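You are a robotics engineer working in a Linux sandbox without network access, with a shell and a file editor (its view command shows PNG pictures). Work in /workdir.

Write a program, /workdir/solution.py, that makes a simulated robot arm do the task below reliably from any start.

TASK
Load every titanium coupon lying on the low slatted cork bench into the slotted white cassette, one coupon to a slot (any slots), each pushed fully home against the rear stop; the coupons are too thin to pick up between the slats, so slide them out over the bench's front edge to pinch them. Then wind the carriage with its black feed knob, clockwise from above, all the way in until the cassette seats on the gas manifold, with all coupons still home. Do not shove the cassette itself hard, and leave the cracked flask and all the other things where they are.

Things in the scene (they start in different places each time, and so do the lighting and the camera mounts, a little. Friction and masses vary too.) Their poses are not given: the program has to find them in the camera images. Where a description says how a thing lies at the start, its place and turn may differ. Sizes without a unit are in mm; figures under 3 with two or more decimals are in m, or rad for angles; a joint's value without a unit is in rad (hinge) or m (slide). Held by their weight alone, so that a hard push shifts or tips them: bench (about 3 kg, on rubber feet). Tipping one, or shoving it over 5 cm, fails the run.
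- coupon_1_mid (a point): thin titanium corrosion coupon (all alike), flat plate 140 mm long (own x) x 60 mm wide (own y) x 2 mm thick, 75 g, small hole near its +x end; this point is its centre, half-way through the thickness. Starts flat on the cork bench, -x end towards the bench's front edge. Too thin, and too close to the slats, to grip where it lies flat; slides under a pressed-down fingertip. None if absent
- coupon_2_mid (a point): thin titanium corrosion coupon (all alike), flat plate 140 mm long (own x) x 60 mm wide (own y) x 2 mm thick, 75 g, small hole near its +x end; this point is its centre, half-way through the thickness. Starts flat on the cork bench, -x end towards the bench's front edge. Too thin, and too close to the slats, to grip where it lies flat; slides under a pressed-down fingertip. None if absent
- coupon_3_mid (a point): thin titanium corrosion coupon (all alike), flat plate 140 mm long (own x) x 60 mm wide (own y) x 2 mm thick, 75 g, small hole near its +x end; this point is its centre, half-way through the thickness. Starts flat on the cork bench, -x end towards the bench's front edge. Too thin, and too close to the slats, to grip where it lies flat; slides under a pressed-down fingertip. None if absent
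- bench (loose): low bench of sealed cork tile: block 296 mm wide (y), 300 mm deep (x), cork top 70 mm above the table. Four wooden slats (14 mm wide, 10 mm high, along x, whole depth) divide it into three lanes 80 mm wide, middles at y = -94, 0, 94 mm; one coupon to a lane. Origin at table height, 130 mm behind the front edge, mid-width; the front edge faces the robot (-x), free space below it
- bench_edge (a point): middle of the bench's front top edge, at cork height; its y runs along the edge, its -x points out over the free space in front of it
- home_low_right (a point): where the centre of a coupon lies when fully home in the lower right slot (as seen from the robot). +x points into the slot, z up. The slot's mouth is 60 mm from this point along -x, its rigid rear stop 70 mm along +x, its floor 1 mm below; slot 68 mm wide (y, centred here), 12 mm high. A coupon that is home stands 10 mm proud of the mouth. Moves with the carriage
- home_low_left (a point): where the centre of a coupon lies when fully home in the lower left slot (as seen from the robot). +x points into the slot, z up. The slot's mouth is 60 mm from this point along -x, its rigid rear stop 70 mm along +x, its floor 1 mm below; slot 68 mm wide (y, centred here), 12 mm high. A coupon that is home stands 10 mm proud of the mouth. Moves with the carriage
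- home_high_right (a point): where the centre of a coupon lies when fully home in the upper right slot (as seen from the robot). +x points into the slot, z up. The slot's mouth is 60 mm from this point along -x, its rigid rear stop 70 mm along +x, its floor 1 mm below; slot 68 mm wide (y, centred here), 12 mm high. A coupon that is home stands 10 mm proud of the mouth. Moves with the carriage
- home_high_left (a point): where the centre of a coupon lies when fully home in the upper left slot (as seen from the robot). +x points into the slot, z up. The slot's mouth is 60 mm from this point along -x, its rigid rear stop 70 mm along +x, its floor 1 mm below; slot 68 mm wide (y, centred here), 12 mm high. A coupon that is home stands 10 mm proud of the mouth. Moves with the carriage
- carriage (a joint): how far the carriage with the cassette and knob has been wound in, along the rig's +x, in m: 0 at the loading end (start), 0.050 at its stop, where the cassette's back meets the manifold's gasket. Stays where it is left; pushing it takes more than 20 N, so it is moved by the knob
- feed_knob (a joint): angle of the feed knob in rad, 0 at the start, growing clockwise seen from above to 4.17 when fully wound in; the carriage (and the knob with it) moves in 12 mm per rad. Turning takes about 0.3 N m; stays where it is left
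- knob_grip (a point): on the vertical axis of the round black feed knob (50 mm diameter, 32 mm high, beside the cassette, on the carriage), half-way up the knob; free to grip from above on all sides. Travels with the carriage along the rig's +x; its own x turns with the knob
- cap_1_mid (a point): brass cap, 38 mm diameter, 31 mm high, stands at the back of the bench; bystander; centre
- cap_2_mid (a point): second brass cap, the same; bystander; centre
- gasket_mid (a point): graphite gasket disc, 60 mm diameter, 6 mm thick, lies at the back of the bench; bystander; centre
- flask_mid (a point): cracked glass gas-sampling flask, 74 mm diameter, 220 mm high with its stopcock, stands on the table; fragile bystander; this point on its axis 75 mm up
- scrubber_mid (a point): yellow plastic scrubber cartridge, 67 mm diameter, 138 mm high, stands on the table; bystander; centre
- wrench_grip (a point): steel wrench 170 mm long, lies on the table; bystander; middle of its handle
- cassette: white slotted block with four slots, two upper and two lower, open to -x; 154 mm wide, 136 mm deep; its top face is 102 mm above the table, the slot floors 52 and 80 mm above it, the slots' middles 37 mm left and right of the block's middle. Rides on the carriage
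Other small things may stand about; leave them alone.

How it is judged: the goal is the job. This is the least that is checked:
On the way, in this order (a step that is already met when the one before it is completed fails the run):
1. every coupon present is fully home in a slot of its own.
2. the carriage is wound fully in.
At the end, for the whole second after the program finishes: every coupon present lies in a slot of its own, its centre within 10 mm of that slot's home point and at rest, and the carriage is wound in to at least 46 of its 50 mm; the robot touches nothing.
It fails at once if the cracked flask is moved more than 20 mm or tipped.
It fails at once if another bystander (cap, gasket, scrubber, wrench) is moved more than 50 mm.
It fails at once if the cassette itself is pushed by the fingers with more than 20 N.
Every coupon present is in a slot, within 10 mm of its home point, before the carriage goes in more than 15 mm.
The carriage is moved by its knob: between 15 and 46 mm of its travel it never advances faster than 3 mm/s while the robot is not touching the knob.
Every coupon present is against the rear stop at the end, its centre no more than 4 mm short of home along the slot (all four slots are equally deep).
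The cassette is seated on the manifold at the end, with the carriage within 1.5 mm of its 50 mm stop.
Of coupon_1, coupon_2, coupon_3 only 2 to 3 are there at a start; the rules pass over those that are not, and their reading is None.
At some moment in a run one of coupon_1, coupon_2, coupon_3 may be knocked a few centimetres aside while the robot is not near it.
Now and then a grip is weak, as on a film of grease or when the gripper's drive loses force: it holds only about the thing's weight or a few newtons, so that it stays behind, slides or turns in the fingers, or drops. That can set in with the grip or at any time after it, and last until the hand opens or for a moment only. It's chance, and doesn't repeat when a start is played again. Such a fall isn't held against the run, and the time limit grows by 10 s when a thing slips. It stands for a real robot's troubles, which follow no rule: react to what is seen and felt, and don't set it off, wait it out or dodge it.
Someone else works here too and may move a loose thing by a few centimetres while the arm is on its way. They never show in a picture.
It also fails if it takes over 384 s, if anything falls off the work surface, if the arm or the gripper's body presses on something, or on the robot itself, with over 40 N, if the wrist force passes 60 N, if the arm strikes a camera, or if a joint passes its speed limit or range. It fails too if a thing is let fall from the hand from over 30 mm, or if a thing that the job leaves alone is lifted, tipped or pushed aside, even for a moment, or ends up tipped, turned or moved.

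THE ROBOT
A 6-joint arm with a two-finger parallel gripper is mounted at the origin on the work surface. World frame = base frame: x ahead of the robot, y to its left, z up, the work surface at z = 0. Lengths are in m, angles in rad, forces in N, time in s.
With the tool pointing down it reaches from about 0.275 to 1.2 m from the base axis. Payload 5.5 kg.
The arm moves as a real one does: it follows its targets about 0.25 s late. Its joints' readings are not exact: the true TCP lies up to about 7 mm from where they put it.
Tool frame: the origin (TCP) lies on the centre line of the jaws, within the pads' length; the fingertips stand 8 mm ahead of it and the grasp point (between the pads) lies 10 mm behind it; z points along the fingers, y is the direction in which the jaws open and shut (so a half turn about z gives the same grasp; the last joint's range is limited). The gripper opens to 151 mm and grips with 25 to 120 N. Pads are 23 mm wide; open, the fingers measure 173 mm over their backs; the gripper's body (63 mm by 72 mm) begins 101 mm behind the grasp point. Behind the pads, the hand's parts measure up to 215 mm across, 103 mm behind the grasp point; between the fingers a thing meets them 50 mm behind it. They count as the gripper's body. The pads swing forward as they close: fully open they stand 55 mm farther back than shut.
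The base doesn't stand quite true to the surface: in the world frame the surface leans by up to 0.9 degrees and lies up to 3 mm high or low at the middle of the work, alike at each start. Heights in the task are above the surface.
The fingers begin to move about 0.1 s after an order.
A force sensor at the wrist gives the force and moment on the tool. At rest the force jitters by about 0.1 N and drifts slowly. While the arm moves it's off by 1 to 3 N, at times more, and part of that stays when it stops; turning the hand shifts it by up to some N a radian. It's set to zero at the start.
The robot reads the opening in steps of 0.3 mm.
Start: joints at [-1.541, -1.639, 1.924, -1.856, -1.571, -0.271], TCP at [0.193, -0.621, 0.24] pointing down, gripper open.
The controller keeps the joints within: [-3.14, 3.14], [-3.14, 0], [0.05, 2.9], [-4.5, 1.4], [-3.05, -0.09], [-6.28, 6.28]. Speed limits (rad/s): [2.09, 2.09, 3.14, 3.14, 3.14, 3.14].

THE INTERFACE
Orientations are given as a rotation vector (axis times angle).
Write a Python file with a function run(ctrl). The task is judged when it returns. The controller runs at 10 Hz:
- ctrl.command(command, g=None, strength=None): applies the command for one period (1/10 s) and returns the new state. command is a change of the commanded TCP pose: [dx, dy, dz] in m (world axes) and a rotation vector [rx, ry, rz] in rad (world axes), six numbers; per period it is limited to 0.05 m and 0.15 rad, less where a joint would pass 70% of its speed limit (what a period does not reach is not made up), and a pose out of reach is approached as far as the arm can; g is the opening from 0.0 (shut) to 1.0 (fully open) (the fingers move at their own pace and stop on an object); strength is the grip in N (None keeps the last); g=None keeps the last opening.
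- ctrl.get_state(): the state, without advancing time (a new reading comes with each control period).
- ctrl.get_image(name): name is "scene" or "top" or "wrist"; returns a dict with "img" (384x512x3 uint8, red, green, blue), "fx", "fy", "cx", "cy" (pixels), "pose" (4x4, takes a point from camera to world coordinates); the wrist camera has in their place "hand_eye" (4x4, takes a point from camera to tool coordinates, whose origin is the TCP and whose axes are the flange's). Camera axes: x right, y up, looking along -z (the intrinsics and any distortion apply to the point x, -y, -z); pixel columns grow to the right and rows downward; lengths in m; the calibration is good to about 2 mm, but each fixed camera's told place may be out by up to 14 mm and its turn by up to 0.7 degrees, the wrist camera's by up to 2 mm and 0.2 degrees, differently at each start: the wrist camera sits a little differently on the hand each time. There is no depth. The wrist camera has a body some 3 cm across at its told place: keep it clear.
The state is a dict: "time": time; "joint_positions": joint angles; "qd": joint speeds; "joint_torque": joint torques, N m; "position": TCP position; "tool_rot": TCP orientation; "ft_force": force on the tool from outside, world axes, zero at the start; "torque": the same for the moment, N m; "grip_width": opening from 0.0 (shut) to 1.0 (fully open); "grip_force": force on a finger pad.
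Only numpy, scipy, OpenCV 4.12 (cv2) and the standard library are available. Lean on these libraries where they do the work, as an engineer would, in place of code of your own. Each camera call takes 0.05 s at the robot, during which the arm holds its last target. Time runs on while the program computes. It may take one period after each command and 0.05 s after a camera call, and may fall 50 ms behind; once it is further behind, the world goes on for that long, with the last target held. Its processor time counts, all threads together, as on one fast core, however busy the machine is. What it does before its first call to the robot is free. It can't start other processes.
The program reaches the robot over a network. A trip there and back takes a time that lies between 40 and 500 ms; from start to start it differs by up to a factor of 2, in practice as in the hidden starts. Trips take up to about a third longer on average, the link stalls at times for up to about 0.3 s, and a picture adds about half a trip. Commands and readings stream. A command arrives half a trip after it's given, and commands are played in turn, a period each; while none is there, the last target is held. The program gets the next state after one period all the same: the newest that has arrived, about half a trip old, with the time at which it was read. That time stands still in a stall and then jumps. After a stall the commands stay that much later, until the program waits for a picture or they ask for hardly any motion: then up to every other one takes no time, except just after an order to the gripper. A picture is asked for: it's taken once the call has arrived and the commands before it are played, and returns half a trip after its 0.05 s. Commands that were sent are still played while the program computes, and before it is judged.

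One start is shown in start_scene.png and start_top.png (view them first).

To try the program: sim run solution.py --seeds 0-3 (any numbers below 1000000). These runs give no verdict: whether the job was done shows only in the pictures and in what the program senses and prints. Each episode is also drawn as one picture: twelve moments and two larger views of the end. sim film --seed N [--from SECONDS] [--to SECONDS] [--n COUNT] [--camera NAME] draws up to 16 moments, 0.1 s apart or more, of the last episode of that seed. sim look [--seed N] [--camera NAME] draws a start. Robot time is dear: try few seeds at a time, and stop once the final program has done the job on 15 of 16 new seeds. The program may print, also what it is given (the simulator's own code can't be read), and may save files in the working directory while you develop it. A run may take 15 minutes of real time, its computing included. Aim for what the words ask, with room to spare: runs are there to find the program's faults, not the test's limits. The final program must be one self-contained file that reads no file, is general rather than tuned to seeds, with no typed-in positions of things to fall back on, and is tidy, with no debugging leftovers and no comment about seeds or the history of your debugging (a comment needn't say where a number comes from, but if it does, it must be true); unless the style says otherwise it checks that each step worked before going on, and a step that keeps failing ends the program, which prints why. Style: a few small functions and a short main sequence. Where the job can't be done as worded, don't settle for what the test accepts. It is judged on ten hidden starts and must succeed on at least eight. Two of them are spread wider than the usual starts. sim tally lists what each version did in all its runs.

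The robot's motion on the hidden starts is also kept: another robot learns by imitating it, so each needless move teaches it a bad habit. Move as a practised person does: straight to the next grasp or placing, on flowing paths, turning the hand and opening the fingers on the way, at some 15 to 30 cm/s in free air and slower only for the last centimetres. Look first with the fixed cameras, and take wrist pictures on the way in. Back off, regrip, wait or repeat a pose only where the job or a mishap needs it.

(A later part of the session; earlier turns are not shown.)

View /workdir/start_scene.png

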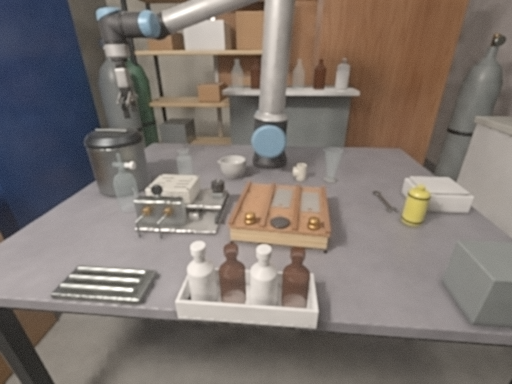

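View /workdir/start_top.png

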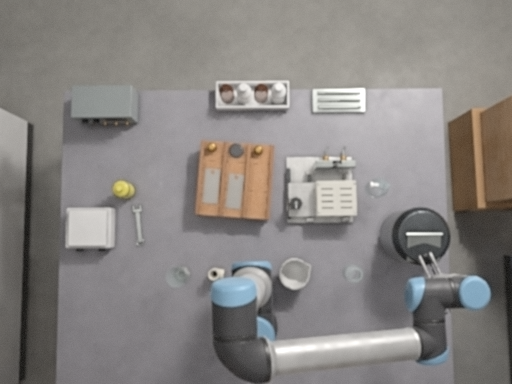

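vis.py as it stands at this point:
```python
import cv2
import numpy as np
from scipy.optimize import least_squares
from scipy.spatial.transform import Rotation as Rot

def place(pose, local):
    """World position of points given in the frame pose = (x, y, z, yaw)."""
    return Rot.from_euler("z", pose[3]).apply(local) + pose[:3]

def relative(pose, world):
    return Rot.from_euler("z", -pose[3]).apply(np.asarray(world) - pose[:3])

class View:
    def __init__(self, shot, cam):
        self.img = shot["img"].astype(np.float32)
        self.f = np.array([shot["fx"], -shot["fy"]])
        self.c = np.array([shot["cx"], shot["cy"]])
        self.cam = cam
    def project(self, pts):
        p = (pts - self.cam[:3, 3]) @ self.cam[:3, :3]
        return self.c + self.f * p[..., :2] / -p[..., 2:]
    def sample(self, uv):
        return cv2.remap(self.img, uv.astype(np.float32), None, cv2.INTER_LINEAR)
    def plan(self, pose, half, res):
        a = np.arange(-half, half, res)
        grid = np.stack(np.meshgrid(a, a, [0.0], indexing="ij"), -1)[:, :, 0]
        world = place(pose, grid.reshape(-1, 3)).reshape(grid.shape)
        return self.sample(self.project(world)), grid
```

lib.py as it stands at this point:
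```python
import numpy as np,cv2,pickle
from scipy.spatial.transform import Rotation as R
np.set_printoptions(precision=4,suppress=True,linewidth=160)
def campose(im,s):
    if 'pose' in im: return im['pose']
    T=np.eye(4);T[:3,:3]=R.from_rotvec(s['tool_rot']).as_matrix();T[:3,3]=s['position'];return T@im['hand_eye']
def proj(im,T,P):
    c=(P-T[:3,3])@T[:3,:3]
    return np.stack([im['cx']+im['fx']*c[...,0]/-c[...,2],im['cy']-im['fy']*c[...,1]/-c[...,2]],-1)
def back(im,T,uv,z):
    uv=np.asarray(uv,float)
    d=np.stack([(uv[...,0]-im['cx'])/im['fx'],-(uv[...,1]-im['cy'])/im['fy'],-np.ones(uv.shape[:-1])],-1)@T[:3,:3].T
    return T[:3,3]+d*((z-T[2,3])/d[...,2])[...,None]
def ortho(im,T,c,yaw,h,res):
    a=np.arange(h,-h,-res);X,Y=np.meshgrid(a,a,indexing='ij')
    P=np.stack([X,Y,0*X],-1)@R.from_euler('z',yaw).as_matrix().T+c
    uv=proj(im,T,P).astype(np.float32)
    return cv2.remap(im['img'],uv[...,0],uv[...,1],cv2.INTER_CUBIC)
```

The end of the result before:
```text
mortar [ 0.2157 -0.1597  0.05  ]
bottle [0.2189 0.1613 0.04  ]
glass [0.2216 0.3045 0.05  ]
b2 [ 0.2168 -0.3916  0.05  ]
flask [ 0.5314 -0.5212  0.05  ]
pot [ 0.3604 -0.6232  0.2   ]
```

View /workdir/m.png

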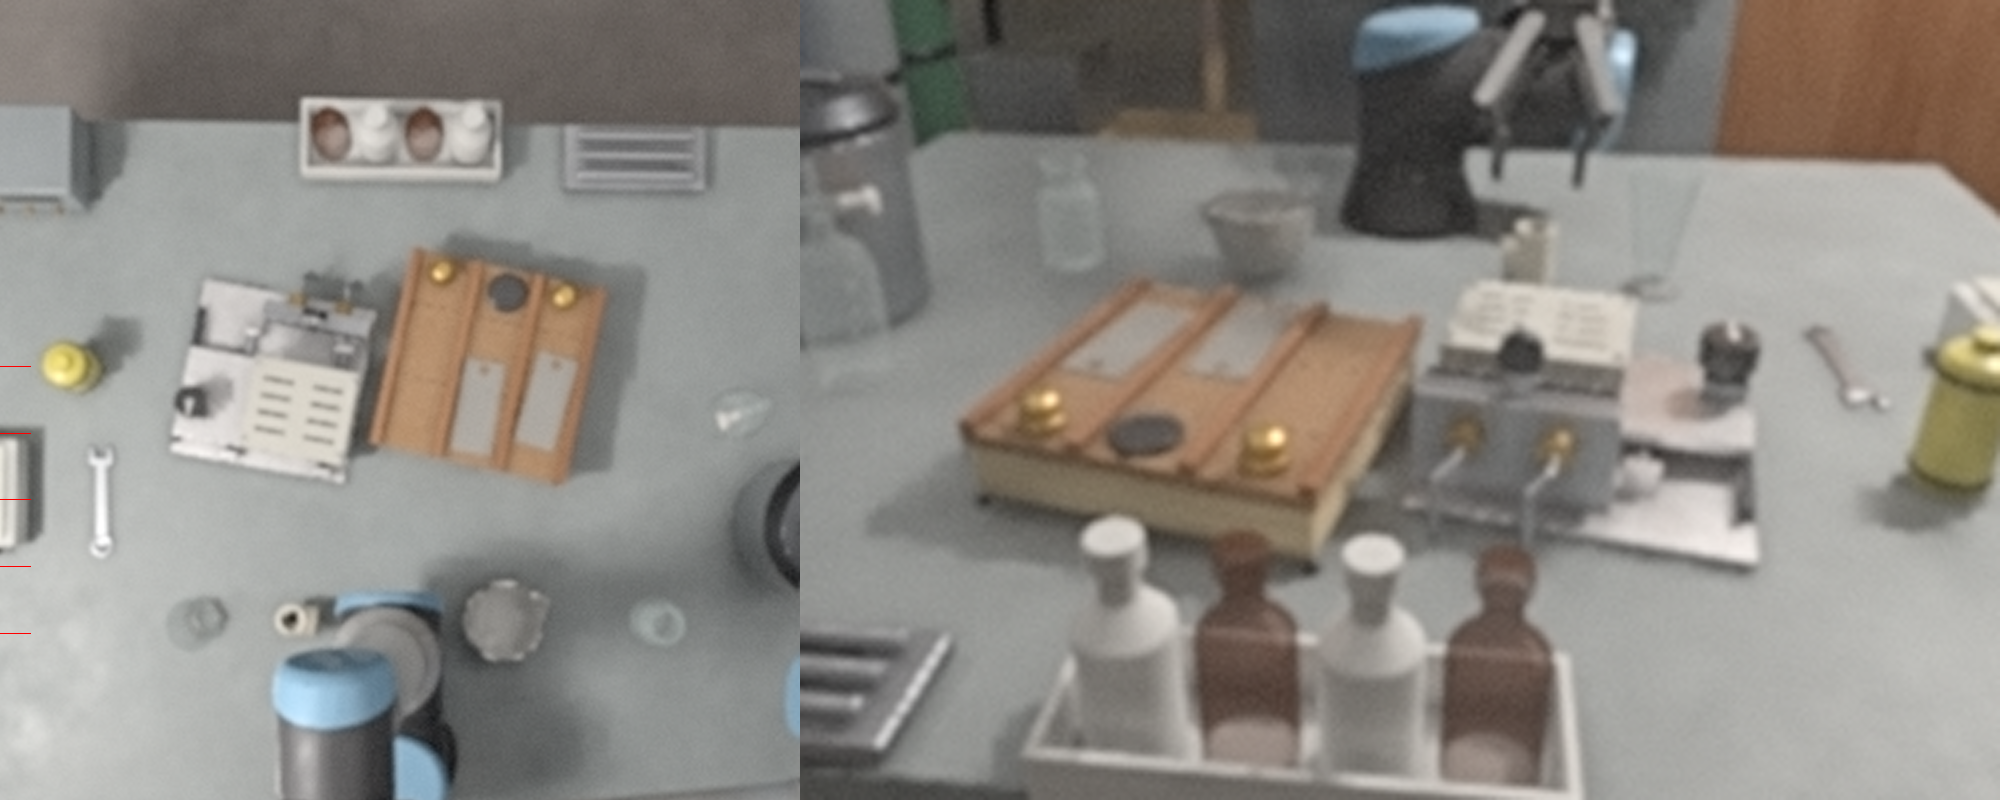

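```bash
cd /workdir; for s in $(seq 20 59); do f=$(sim look --seed $s --camera top | awk '{print $2}'); mv $f looks/top_$s.png; done
cat > vis.py <<'E'
import cv2
import numpy as np
from scipy.optimize import least_squares
from scipy.spatial.transform import Rotation as Rot

cv2.setNumThreads(1)

COUPON = (0.140, 0.060)
BENCH, BENCH_TOP = (0.300, 0.296), 0.070
CASSETTE, CASSETTE_TOP = (0.136, 0.154), 0.102
VENT = (0.005, 0.045)
VENTS = [(x, y) for x in (-0.0375, -0.0125, 0.0125, 0.0375) for y in (-0.037, 0.037)]
KNOB_RADIUS = 0.025

class Failed(Exception):
    pass

def place(pose, local):
    """World position of points given in the level frame pose = (x, y, z, yaw)."""
    c, s = np.cos(pose[3]), np.sin(pose[3])
    return np.asarray(local) @ np.array([[c, s, 0], [-s, c, 0], [0, 0, 1]]) + pose[:3]

def relative(pose, world):
    return place(np.array([0, 0, 0, -pose[3]]), np.asarray(world)[..., :3] - pose[:3])

def shifted(pose, x=0.0, y=0.0, z=0.0, yaw=0.0):
    return np.append(place(pose, [x, y, z]), pose[3] + yaw)

class View:
    def __init__(self, shot, cam):
        self.img = shot["img"].astype(np.float32)
        self.f = np.array([shot["fx"], -shot["fy"]])
        self.c = np.array([shot["cx"], shot["cy"]])
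        self.cam = cam
    def project(self, pts):
        p = (pts - self.cam[:3, 3]) @ self.cam[:3, :3]
        return self.c + self.f * p[..., :2] / -p[..., 2:]
    def sample(self, uv):
        return cv2.remap(self.img, uv.astype(np.float32), None, cv2.INTER_LINEAR)
    def plan(self, pose, half, res):
        grid = plan_grid(half, res)
        return self.sample(self.project(place(pose, grid))), grid

def plan_grid(half, res):
    a = np.arange(-round(half / res), round(half / res) + 1) * res
    return np.stack(np.meshgrid(a, a, [0.0], indexing="ij"), -1)[:, :, 0]

def inside(grid, size, centre=(0, 0)):
    return (np.abs(grid[..., :2] - centre) < np.array(size) / 2).all(-1)

def warmth(img):
    return (img[..., 0] - img[..., 2]) / (img.sum(-1) + 10)

def spot_bench(top):
    table = np.array([0.65, 0, BENCH_TOP, 0])
    img, grid = top.plan(table, 0.65, 0.004)
    mask = ((warmth(img) > 0.11) & (img[..., 0] > 1.15 * img[..., 1])).astype(np.uint8)
    mask = cv2.morphologyEx(mask, cv2.MORPH_CLOSE, np.ones((3, 3)))
    n, labels = cv2.connectedComponents(mask)
    boxes = [cv2.minAreaRect(grid[labels == i][:, :2].astype(np.float32)) for i in range(1, n) if (labels == i).sum() > 1500]
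    boxes = [b for b in boxes if np.abs(np.subtract(b[1], BENCH)).max() < 0.04]
    if not boxes:
        raise Failed("bench not seen")
    (x, y), _, angle = boxes[0]
    pose = shifted(table, x, y, yaw=np.radians(angle))
    w = warmth(top.plan(pose, 0.13, 0.004)[0])
    if w.mean(1).std() > w.mean(0).std():
        pose[3] += np.pi / 2
    pose[3] = (pose[3] + np.pi / 2) % np.pi - np.pi / 2
    return pose

def match(view, around, half, res, yaws, draw, size):
    img, grid = view.plan(around, half, res)
    grey = np.log(img.mean(-1) + 10)
    grey = cv2.GaussianBlur(grey, (0, 0), 0.7) - cv2.GaussianBlur(grey, (0, 0), 0.008 / res)
    grey = np.tanh(grey * 8)
    small = plan_grid(size, res)
    k = len(small) // 2
    best = (-np.inf, None)
    for yaw in yaws:
        pattern = draw(relative(np.array([0, 0, 0, yaw]), small)).astype(np.float32)
        pattern = cv2.GaussianBlur(pattern, (0, 0), 0.7) - cv2.GaussianBlur(pattern, (0, 0), 0.008 / res)
        score = cv2.matchTemplate(grey, pattern / np.abs(pattern).sum(), cv2.TM_CCORR)
        _, peak, _, (j, i) = cv2.minMaxLoc(score)
        if peak > best[0]:
            best = (peak, shifted(around, *grid[i + k, j + k], yaw=yaw))
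    return best

def draw_cassette(grid):
    vents = np.any([inside(grid, VENT, v) for v in VENTS], 0)
    return 0.4 * inside(grid, CASSETTE) - vents

def spot_cassette(top):
    return match(top, np.array([0.6, 0, CASSETTE_TOP, 0]), 0.55, 0.003, np.radians(np.arange(-60, 61, 5)), draw_cassette, 0.11)
E
cat > a3.py <<'E'
from vis import *
import pickle,time
top=pickle.load(open('d/e1.pkl','rb'))[0]
ims=[]
for s in range(60):
    img=cv2.imread(f'looks/top_{s}.png'); v=View({**top,'img':img[...,::-1]},top['pose'])
    t=time.process_time();b=spot_bench(v); t1=time.process_time();sc,c=spot_cassette(v)
    print(s,b.round(2),c.round(2),round(sc,2),round(t1-t,2),round(time.process_time()-t1,2))
    for p,sz in((b,BENCH),(c,CASSETTE)):
        q=v.project(place(p,np.array([[-1,-1,0],[1,-1,0],[1,1,0],[-1,1,0]])*np.r_[sz,0]/2))
        cv2.polylines(img,[q.round().astype(np.int32)],False,(0,0,255))
    ims.append(img[110:300,110:400])
cv2.imwrite('m.png',np.vstack([np.hstack(ims[r*6:r*6+6]) for r in range(10)]))
E
python3 a3.py
```

View /workdir/m.png

```text
0 [ 0.6  -0.13  0.07 -0.22] [ 0.53  0.15  0.1  -0.17] 0.34 0.03 0.18
1 [0.53 0.26 0.07 0.  ] [ 0.56 -0.16  0.1   0.35] 0.34 0.02 0.17
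2 [ 0.61 -0.14  0.07  1.49] [ 0.64  0.17  0.1  -0.09] 0.36 0.02 0.17
3 [0.57 0.25 0.07 1.54] [ 0.64 -0.32  0.1   0.  ] 0.38 0.02 0.16
4 [ 0.62 -0.13  0.07  1.4 ] [0.55 0.17 0.1  0.17] 0.32 0.02 0.16
5 [0.62 0.12 0.07 0.05] [ 0.59 -0.29  0.1   0.17] 0.37 0.02 0.17
6 [ 0.67 -0.09  0.07 -0.13] [ 0.58  0.24  0.1  -0.26] 0.34 0.02 0.16
7 [ 0.58  0.14  0.07 -0.43] [ 0.55 -0.26  0.1  -0.35] 0.41 0.02 0.16
8 [ 0.64 -0.23  0.07 -1.52] [0.56 0.16 0.1  0.  ] 0.39 0.02 0.17
9 [ 0.67  0.25  0.07 -1.24] [ 0.57 -0.19  0.1  -0.17] 0.39 0.02 0.17
10 [ 0.63 -0.15  0.07 -1.54] [0.6  0.2  0.1  0.52] 0.37 0.02 0.17
11 [ 0.55 -0.26  0.07 -0.53] [0.52 0.2  0.1  0.17] 0.38 0.02 0.16
12 [ 0.65  0.22  0.07 -0.12] [ 0.53 -0.26  0.1   0.  ] 0.31 0.02 0.16
13 [ 0.61  0.24  0.07 -0.27] [ 0.64 -0.28  0.1   0.26] 0.35 0.02 0.15
14 [ 0.66  0.32  0.07 -1.06] [ 0.57 -0.15  0.1  -0.09] 0.4 0.02 0.16
15 [ 0.63 -0.24  0.07 -1.46] [0.66 0.18 0.1  0.44] 0.29 0.02 0.16
16 [0.56 0.12 0.07 0.06] [ 0.53 -0.32  0.1  -0.35] 0.32 0.02 0.17
17 [ 0.59 -0.22  0.07 -0.05] [0.63 0.14 0.1  0.35] 0.34 0.02 0.17
18 [0.62 0.14 0.07 1.2 ] [ 0.63 -0.27  0.1  -0.44] 0.28 0.02 0.17
19 [ 0.6   0.21  0.07 -0.37] [ 0.51 -0.17  0.1  -0.35] 0.31 0.02 0.16
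20 [0.52 0.29 0.07 1.55] [ 0.64 -0.26  0.1  -0.09] 0.4 0.02 0.16
21 [ 0.51 -0.22  0.07 -1.46] [0.55 0.13 0.1  0.  ] 0.35 0.02 0.15
22 [ 0.54  0.12  0.07 -0.22] [ 0.66 -0.29  0.1   0.  ] 0.35 0.02 0.16
23 [ 0.56 -0.22  0.07 -1.41] [0.69 0.13 0.1  0.17] 0.35 0.02 0.17
24 [ 0.55  0.26  0.07 -0.07] [ 0.55 -0.23  0.1  -0.26] 0.35 0.02 0.16
25 [ 0.66 -0.12  0.07  1.39] [0.59 0.2  0.1  0.35] 0.31 0.02 0.15
26 [ 0.63 -0.12  0.07 -1.32] [ 0.62  0.19  0.1  -0.09] 0.35 0.02 0.15
27 [ 0.63  0.28  0.07 -1.27] [ 0.58 -0.28  0.1   0.26] 0.4 0.02 0.16
28 [ 0.52 -0.19  0.07  0.23] [0.67 0.18 0.1  0.35] 0.34 0.02 0.16
29 [ 0.68 -0.23  0.07 -0.18] [ 0.56  0.11  0.1  -0.26] 0.33 0.02 0.16
30 [ 0.57 -0.27  0.07  1.43] [ 0.53  0.19  0.1  -0.17] 0.32 0.02 0.15
31 [ 0.59  0.25  0.07 -1.55] [ 0.58 -0.29  0.1   0.09] 0.37 0.02 0.15
32 [ 0.71  0.16  0.07 -1.46] [ 0.6  -0.28  0.1   0.17] 0.36 0.02 0.15
33 [0.61 0.1  0.07 0.  ] [ 0.54 -0.34  0.1  -0.52] 0.33 0.02 0.16
34 [ 0.54 -0.21  0.07 -0.24] [ 0.56  0.16  0.1  -0.17] 0.31 0.02 0.17
35 [0.59 0.26 0.07 0.08] [ 0.55 -0.34  0.1  -0.26] 0.32 0.02 0.17
36 [ 0.68 -0.1   0.07  1.55] [ 0.61  0.25  0.1  -0.09] 0.35 0.02 0.16
37 [0.5  0.22 0.07 1.45] [ 0.61 -0.35  0.1   0.09] 0.35 0.02 0.16
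38 [ 0.54 -0.29  0.07 -1.49] [ 0.67 -0.02  0.1   0.09] 0.38 0.02 0.15
39 [0.65 0.18 0.07 0.14] [ 0.61 -0.27  0.1  -0.35] 0.35 0.02 0.16
40 [ 0.58  0.1   0.07 -0.54] [ 0.55 -0.35  0.1   0.17] 0.33 0.02 0.16
41 [ 0.69 -0.29  0.07  1.3 ] [0.63 0.1  0.1  0.26] 0.33 0.02 0.16
42 [ 0.67 -0.12  0.07  0.08] [0.69 0.15 0.1  0.  ] 0.35 0.02 0.15
43 [ 0.61 -0.2   0.07 -1.27] [0.68 0.21 0.1  0.35] 0.36 0.02 0.16
44 [ 0.55 -0.16  0.07 -1.5 ] [0.68 0.12 0.1  0.09] 0.37 0.02 0.16
45 [ 0.58 -0.15  0.07  0.22] [0.59 0.2  0.1  0.  ] 0.33 0.02 0.16
46 [ 0.69 -0.19  0.07 -1.51] [0.63 0.09 0.1  0.44] 0.34 0.02 0.16
47 [ 0.68 -0.18  0.07  0.  ] [0.6  0.18 0.1  0.17] 0.36 0.02 0.16
48 [ 0.64 -0.09  0.07 -1.02] [0.64 0.22 0.1  0.26] 0.36 0.02 0.16
49 [ 0.69 -0.13  0.07  0.28] [ 0.56  0.18  0.1  -0.09] 0.35 0.02 0.15
50 [ 0.6  -0.14  0.07 -1.45] [0.59 0.22 0.1  0.17] 0.33 0.02 0.16
51 [0.69 0.07 0.07 1.36] [ 0.59 -0.28  0.1  -0.17] 0.34 0.02 0.16
52 [0.55 0.14 0.07 1.55] [ 0.63 -0.31  0.1   0.  ] 0.34 0.02 0.16
53 [0.59 0.31 0.07 0.17] [ 0.62 -0.3   0.1   0.  ] 0.34 0.02 0.17
54 [ 0.68  0.14  0.07 -1.5 ] [ 0.6  -0.31  0.1   0.17] 0.29 0.02 0.17
55 [ 0.54  0.25  0.07 -1.51] [ 0.66 -0.23  0.1   0.44] 0.34 0.02 0.16
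56 [ 0.59 -0.28  0.07 -1.54] [0.63 0.18 0.1  0.26] 0.37 0.02 0.16
57 [ 0.64 -0.28  0.07  1.22] [ 0.62  0.17  0.1  -0.26] 0.34 0.02 0.15
58 [0.53 0.27 0.07 0.32] [ 0.52 -0.2   0.1   0.17] 0.31 0.02 0.15
59 [ 0.61  0.16  0.07 -0.17] [ 0.54 -0.33  0.1  -0.09] 0.39 0.02 0.15
```

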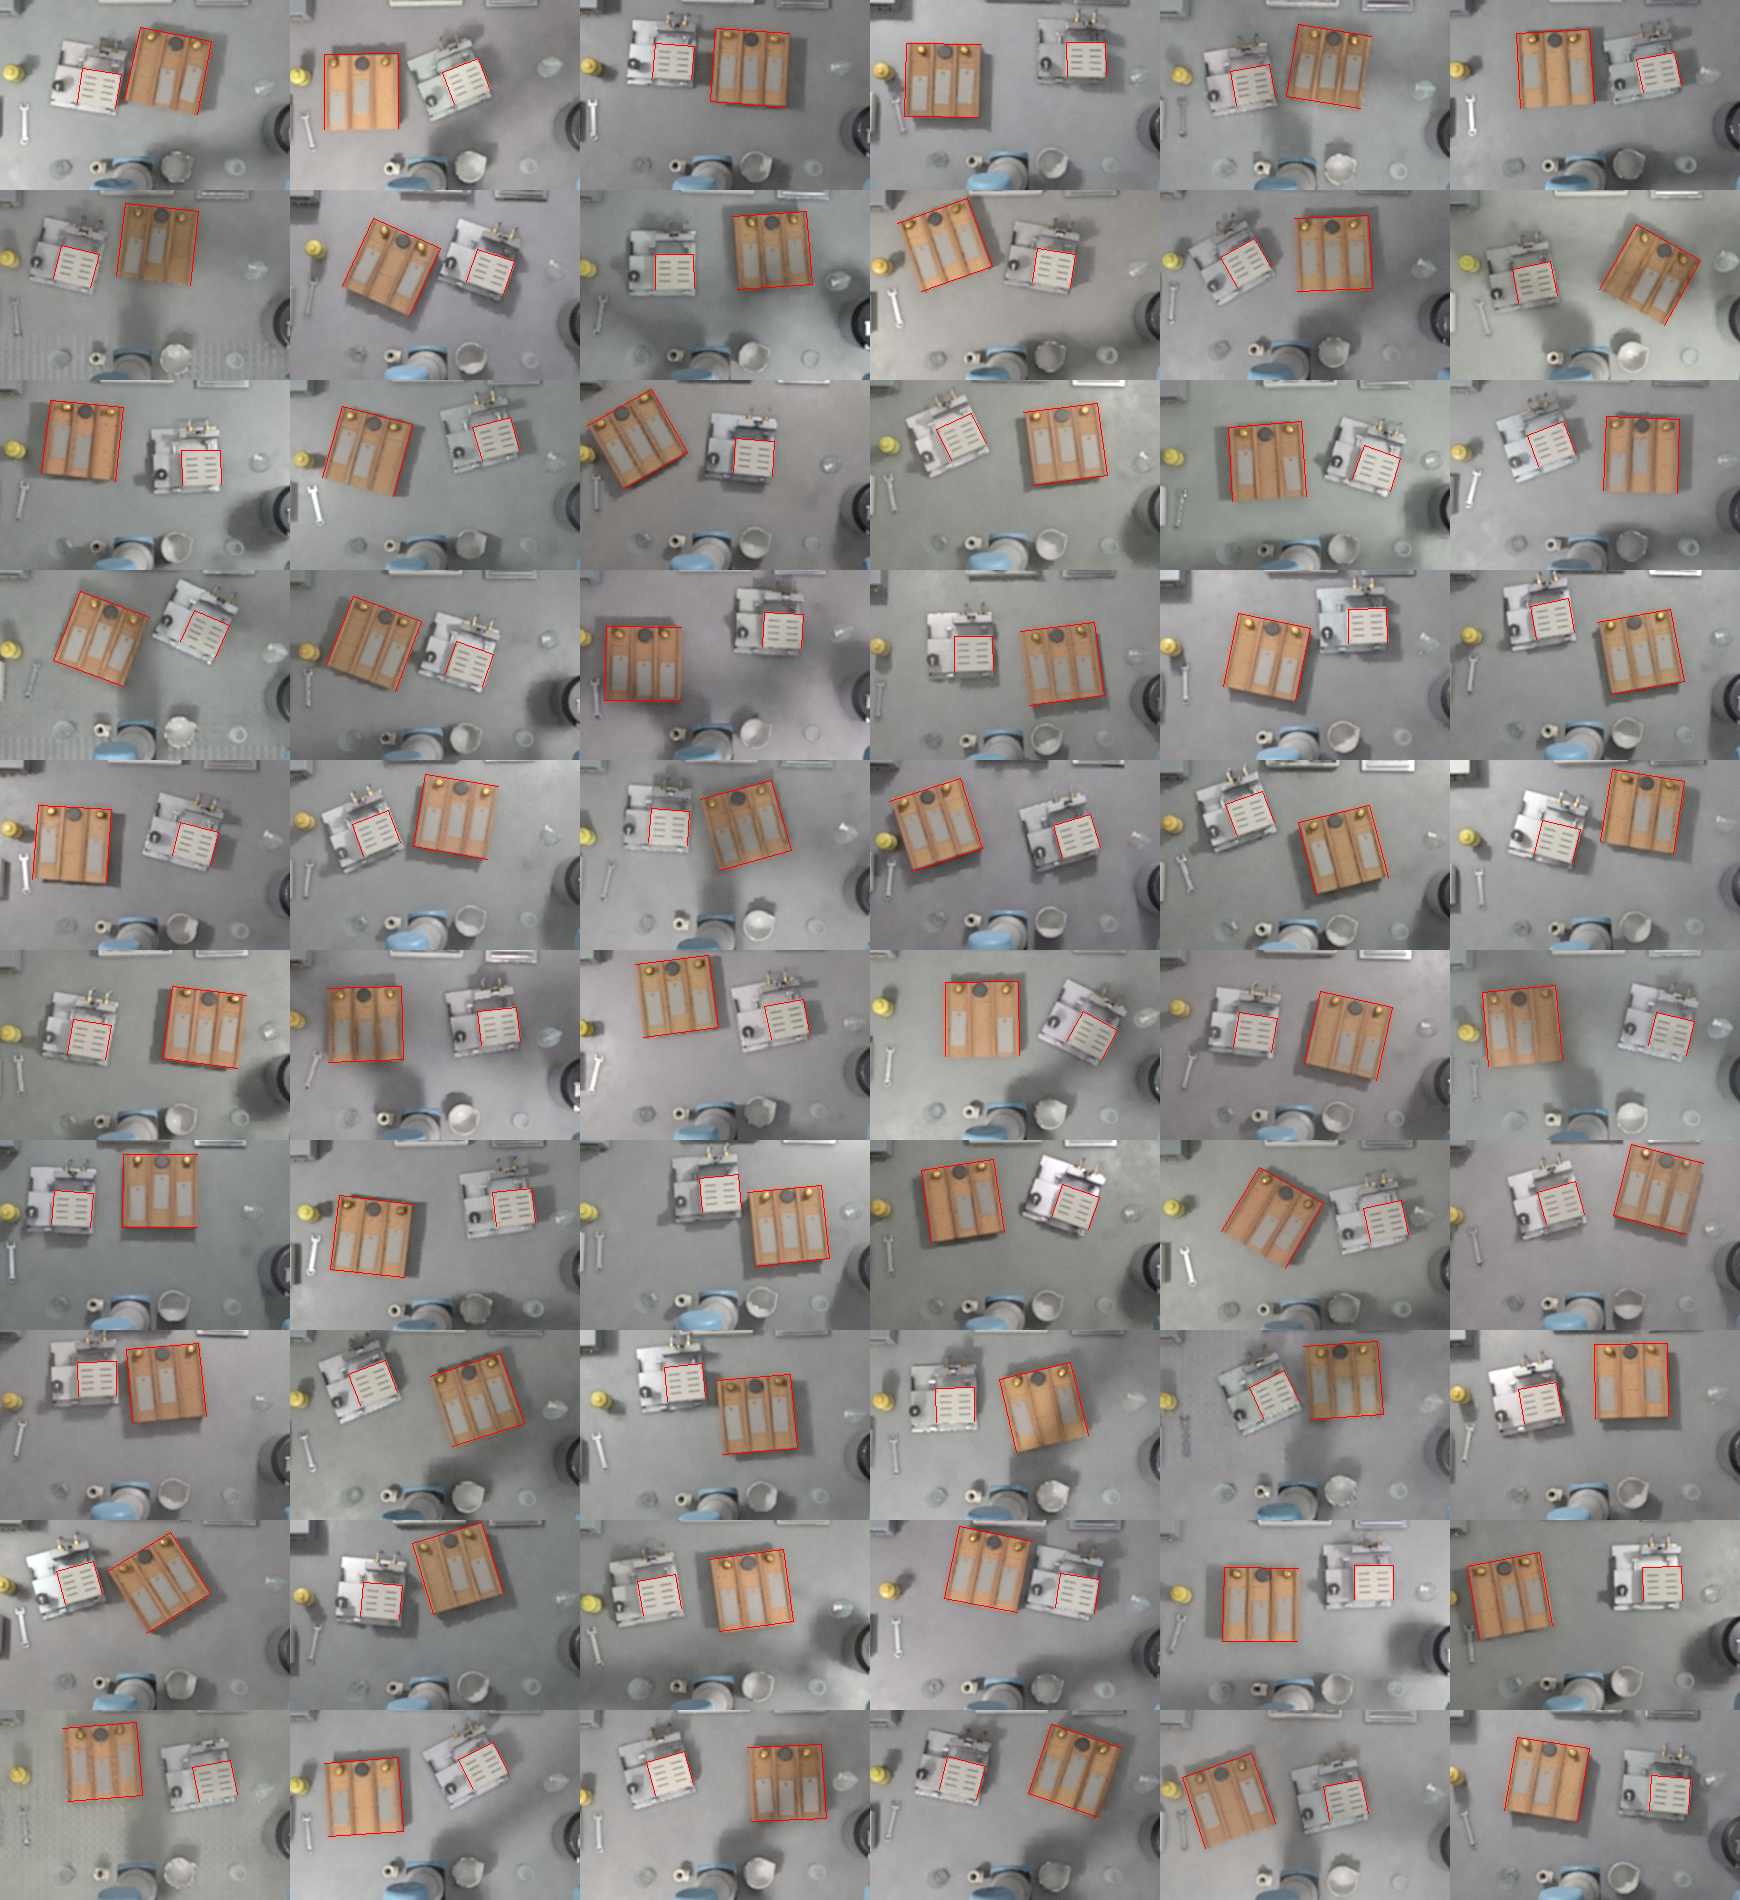

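```bash
cd /workdir; python3 - <<'E'
s=open('vis.py').read()
s=s.replace("if w.mean(1).std() > w.mean(0).std():","if np.abs(np.diff(w.mean(1))).sum() > np.abs(np.diff(w.mean(0))).sum():")
s+='''

def outline(size, centre=(0, 0), z=0.0, sides="fblr", step=0.004):
    """Points (x, y, z, nx, ny, 0) along the front, back, left and right sides of a rectangle."""
    rows = []
    for side in sides:
        n = np.array({"f": (-1, 0), "b": (1, 0), "l": (0, 1), "r": (0, -1)}[side])
        along = np.abs(n[::-1])
        length = along @ size - 0.004
        for t in np.linspace(-length / 2, length / 2, int(length / step) + 1):
            rows.append([*(centre + n * size / 2 + along * t), z, *n, 0])
    return np.array(rows)

def fit_edges(view, img, model, pose, free, reaches=(8, 4, 2.5)):
    pose = pose.copy()
    for reach in reaches:
        uv = view.project(place(pose, model[:, :3]))
        along = view.project(place(pose, model[:, :3] + 0.001 * np.cross(model[:, 3:], [0, 0, 1]))) - uv
        along /= np.linalg.norm(along, axis=1, keepdims=True)
        normal = along[:, ::-1] * [1, -1]
        offsets = np.arange(-reach, reach + 0.1, 0.25)
        probe = uv[:, None] + offsets[:, None] * normal[:, None]
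        seen = (sample(view.clear, probe) > 0.99).all(1)
        if seen.sum() < 10:
            return pose, 0.0
        soft = cv2.GaussianBlur(img, (0, 0), 0.8)
        step = sum(sample(soft, probe + normal[:, None] + k * along[:, None]) - sample(soft, probe - normal[:, None] + k * along[:, None]) for k in (-1.5, 0, 1.5))
        strength = np.linalg.norm(np.atleast_3d(step), axis=-1)
        found = probe[np.arange(len(uv)), strength.argmax(1)][seen]
        def misfit(v):
            pose[free] = v
            return ((view.project(place(pose, model[seen, :3])) - found) * normal[seen]).sum(1)
        fit = least_squares(misfit, pose[free], loss="cauchy", f_scale=reach / 5, x_scale=0.001, max_nfev=12)
        pose[free] = fit.x
    return pose, (np.abs(fit.fun) < 1).mean()

def sample(img, uv):
    return cv2.remap(img, uv.astype(np.float32), None, cv2.INTER_LINEAR)

def hand_mask(shot, gap):
    pts = [(x * sx, y * sy, z) for sx in (-1, 1) for sy in (-1, 1)
           for x, y, z in ((0.014, gap / 2 + 0.014, 0.008), (0.023, gap / 2 + 0.036, -0.025), (0.028, 0.055, -0.125))]
    uv = View(shot, shot["hand_eye"]).project(np.array(pts))
    m = np.ones(shot["img"].shape[:2], np.float32)
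    cv2.fillConvexPoly(m, cv2.convexHull(uv.astype(np.int32)), 0)
    return m
CASSETTE_EDGES = np.vstack([outline(CASSETTE)] + [outline(VENT, v, sides="fblr", step=0.008) for v in VENTS])
BENCH_EDGES = np.vstack([outline(BENCH, sides="f"), outline(BENCH, z=0.010, sides="lr", step=0.008)])
'''
open('vis.py','w').write(s)
E
python3 a3.py | awk '{print}' | grep -cE '1\.[0-9]+ ?\] \['
cat > a4.py <<'E'
from vis import *
from lib import campose
import pickle,time
top,pics,log,sc=pickle.load(open('d/e1.pkl','rb'))
tv=View(top,top['pose']);b=spot_bench(tv);c=spot_cassette(tv)[1]
ims=[]
def draw(img,v,p,m):
    for q in v.project(place(p,m[:,:3])): cv2.circle(img,tuple(((q+.5)*2-.5).round().astype(int)),1,(0,0,255))
for k in range(4):
    im,s=pics[k];v=View(im,campose(im,s));v.clear=hand_mask(im,s['grip_width']*.151)
    img=cv2.resize((im['img'][...,::-1]*(.6+.4*v.clear[...,None])).astype(np.uint8),None,fx=2,fy=2,interpolation=cv2.INTER_CUBIC)
    t=time.process_time()
    if k>=2:
        sc,p=match(v,c,.15,.002,np.radians([-6,-3,0,3,6]),draw_cassette,.1)
        p,q=fit_edges(v,v.img,CASSETTE_EDGES,p,[0,1,2,3],(4,3,2));print(k,sc,p,q,time.process_time()-t);draw(img,v,p,CASSETTE_EDGES)
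        p2,q=fit_edges(v,v.img,outline(CASSETTE),p,[0,1,2,3],(3,2));print('  outline',p2,q)
        for vv in VENTS: print('    vent',relative(p,fit_edges(v,v.img,outline(VENT,vv,step=.002),p,[0,1],(2,2))[0]).round(4))
        if k==2:
            a=np.linspace(0,2*np.pi,60);ring=np.c_[np.cos(a),np.sin(a),0*a];ring=np.c_[ring*.023,ring]
            kp,q=fit_edges(v,v.img,ring,shifted(p,-.017,.162),[0,1],(4,3,2));print('knob',relative(p,kp),q);draw(img,v,kp,ring)
    else:
        p,q=fit_edges(v,v.img[...,0]-v.img[...,2],BENCH_EDGES,b,[0,1,2,3],(25,8,3));print(k,p,q,time.process_time()-t);draw(img,v,p,BENCH_EDGES)
        for x,y in((-.07,0),(-.04,-.094)):
          for ch in (v.img[...,0]-v.img[...,2],v.img):
            cp,q=fit_edges(v,ch,outline(COUPON),shifted(p,x,y),[0,1,2,3],(16,8,3,2));print('  coupon',cp,relative(p,cp),q);draw(img,v,cp,outline(COUPON))
    ims.append(img)
cv2.imwrite('m.png',np.vstack([np.hstack(ims[:2]),np.hstack(ims[2:])]))
E
python3 a4.py
```

View /workdir/m.png

```text
0
0 [ 1.7507 -0.3816  0.0766 -0.2106] 0.0 0.043230148999999995
  coupon [ 1.6823 -0.367   0.0766 -0.2106] [-0.07 -0.    0.  ] 0.0
  coupon [ 1.6823 -0.367   0.0766 -0.2106] [-0.07 -0.    0.  ] 0.0
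  coupon [ 1.692  -0.4652  0.0766 -0.2106] [-0.04  -0.094  0.   ] 0.0
  coupon [ 1.692  -0.4652  0.0766 -0.2106] [-0.04  -0.094  0.   ] 0.0
1 [ 0.5902 -0.1342  0.0751 -0.21  ] 0.9811320754716981 0.029140020000000044
  coupon [ 0.5368 -0.1214  0.1188 -0.1695] [-0.0549  0.0014  0.0437] 0.7321428571428571
  coupon [ 0.5349 -0.1208  0.078  -0.1573] [-0.0568  0.0016  0.0029] 1.0
  coupon [ 0.5452 -0.2217  0.0812 -0.2735] [-0.0258 -0.0949  0.0061] 0.9767441860465116
  coupon [ 0.5449 -0.207   0.1227 -0.2748] [-0.0291 -0.0806  0.0477] 0.7671232876712328
2 0.5749877691268921 [ 0.5262  0.1462  0.11   -0.1803] 0.9862385321100917 0.07416633900000003
  outline [ 0.5263  0.1461  0.1093 -0.1781] 0.9736842105263158
    vent [-0.0002 -0.0001  0.    ]
    vent [-0.      0.0004  0.    ]
    vent [-0.0002 -0.0001  0.    ]
    vent [0.     0.0001 0.    ]
    vent [-0.0002  0.0001  0.    ]
    vent [0.0001 0.0001 0.    ]
    vent [-0.0001  0.0003  0.    ]
    vent [-0. -0.  0.]
knob [-0.0172  0.1612  0.    ] 0.6166666666666667
3 0.5471575260162354 [ 0.5264  0.1455  0.1089 -0.1791] 0.9441340782122905 0.0726839100000003
  outline [ 0.5265  0.1455  0.1087 -0.1783] 0.8805970149253731
    vent [-0.     -0.0004  0.    ]
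    vent [0.     0.0002 0.    ]
    vent [-0.0002  0.      0.    ]
    vent [ 0.0001 -0.0002  0.    ]
    vent [-0. -0.  0.]
    vent [0.     0.0002 0.    ]
    vent [-0.0001  0.      0.    ]
    vent [0.     0.0003 0.    ]
```

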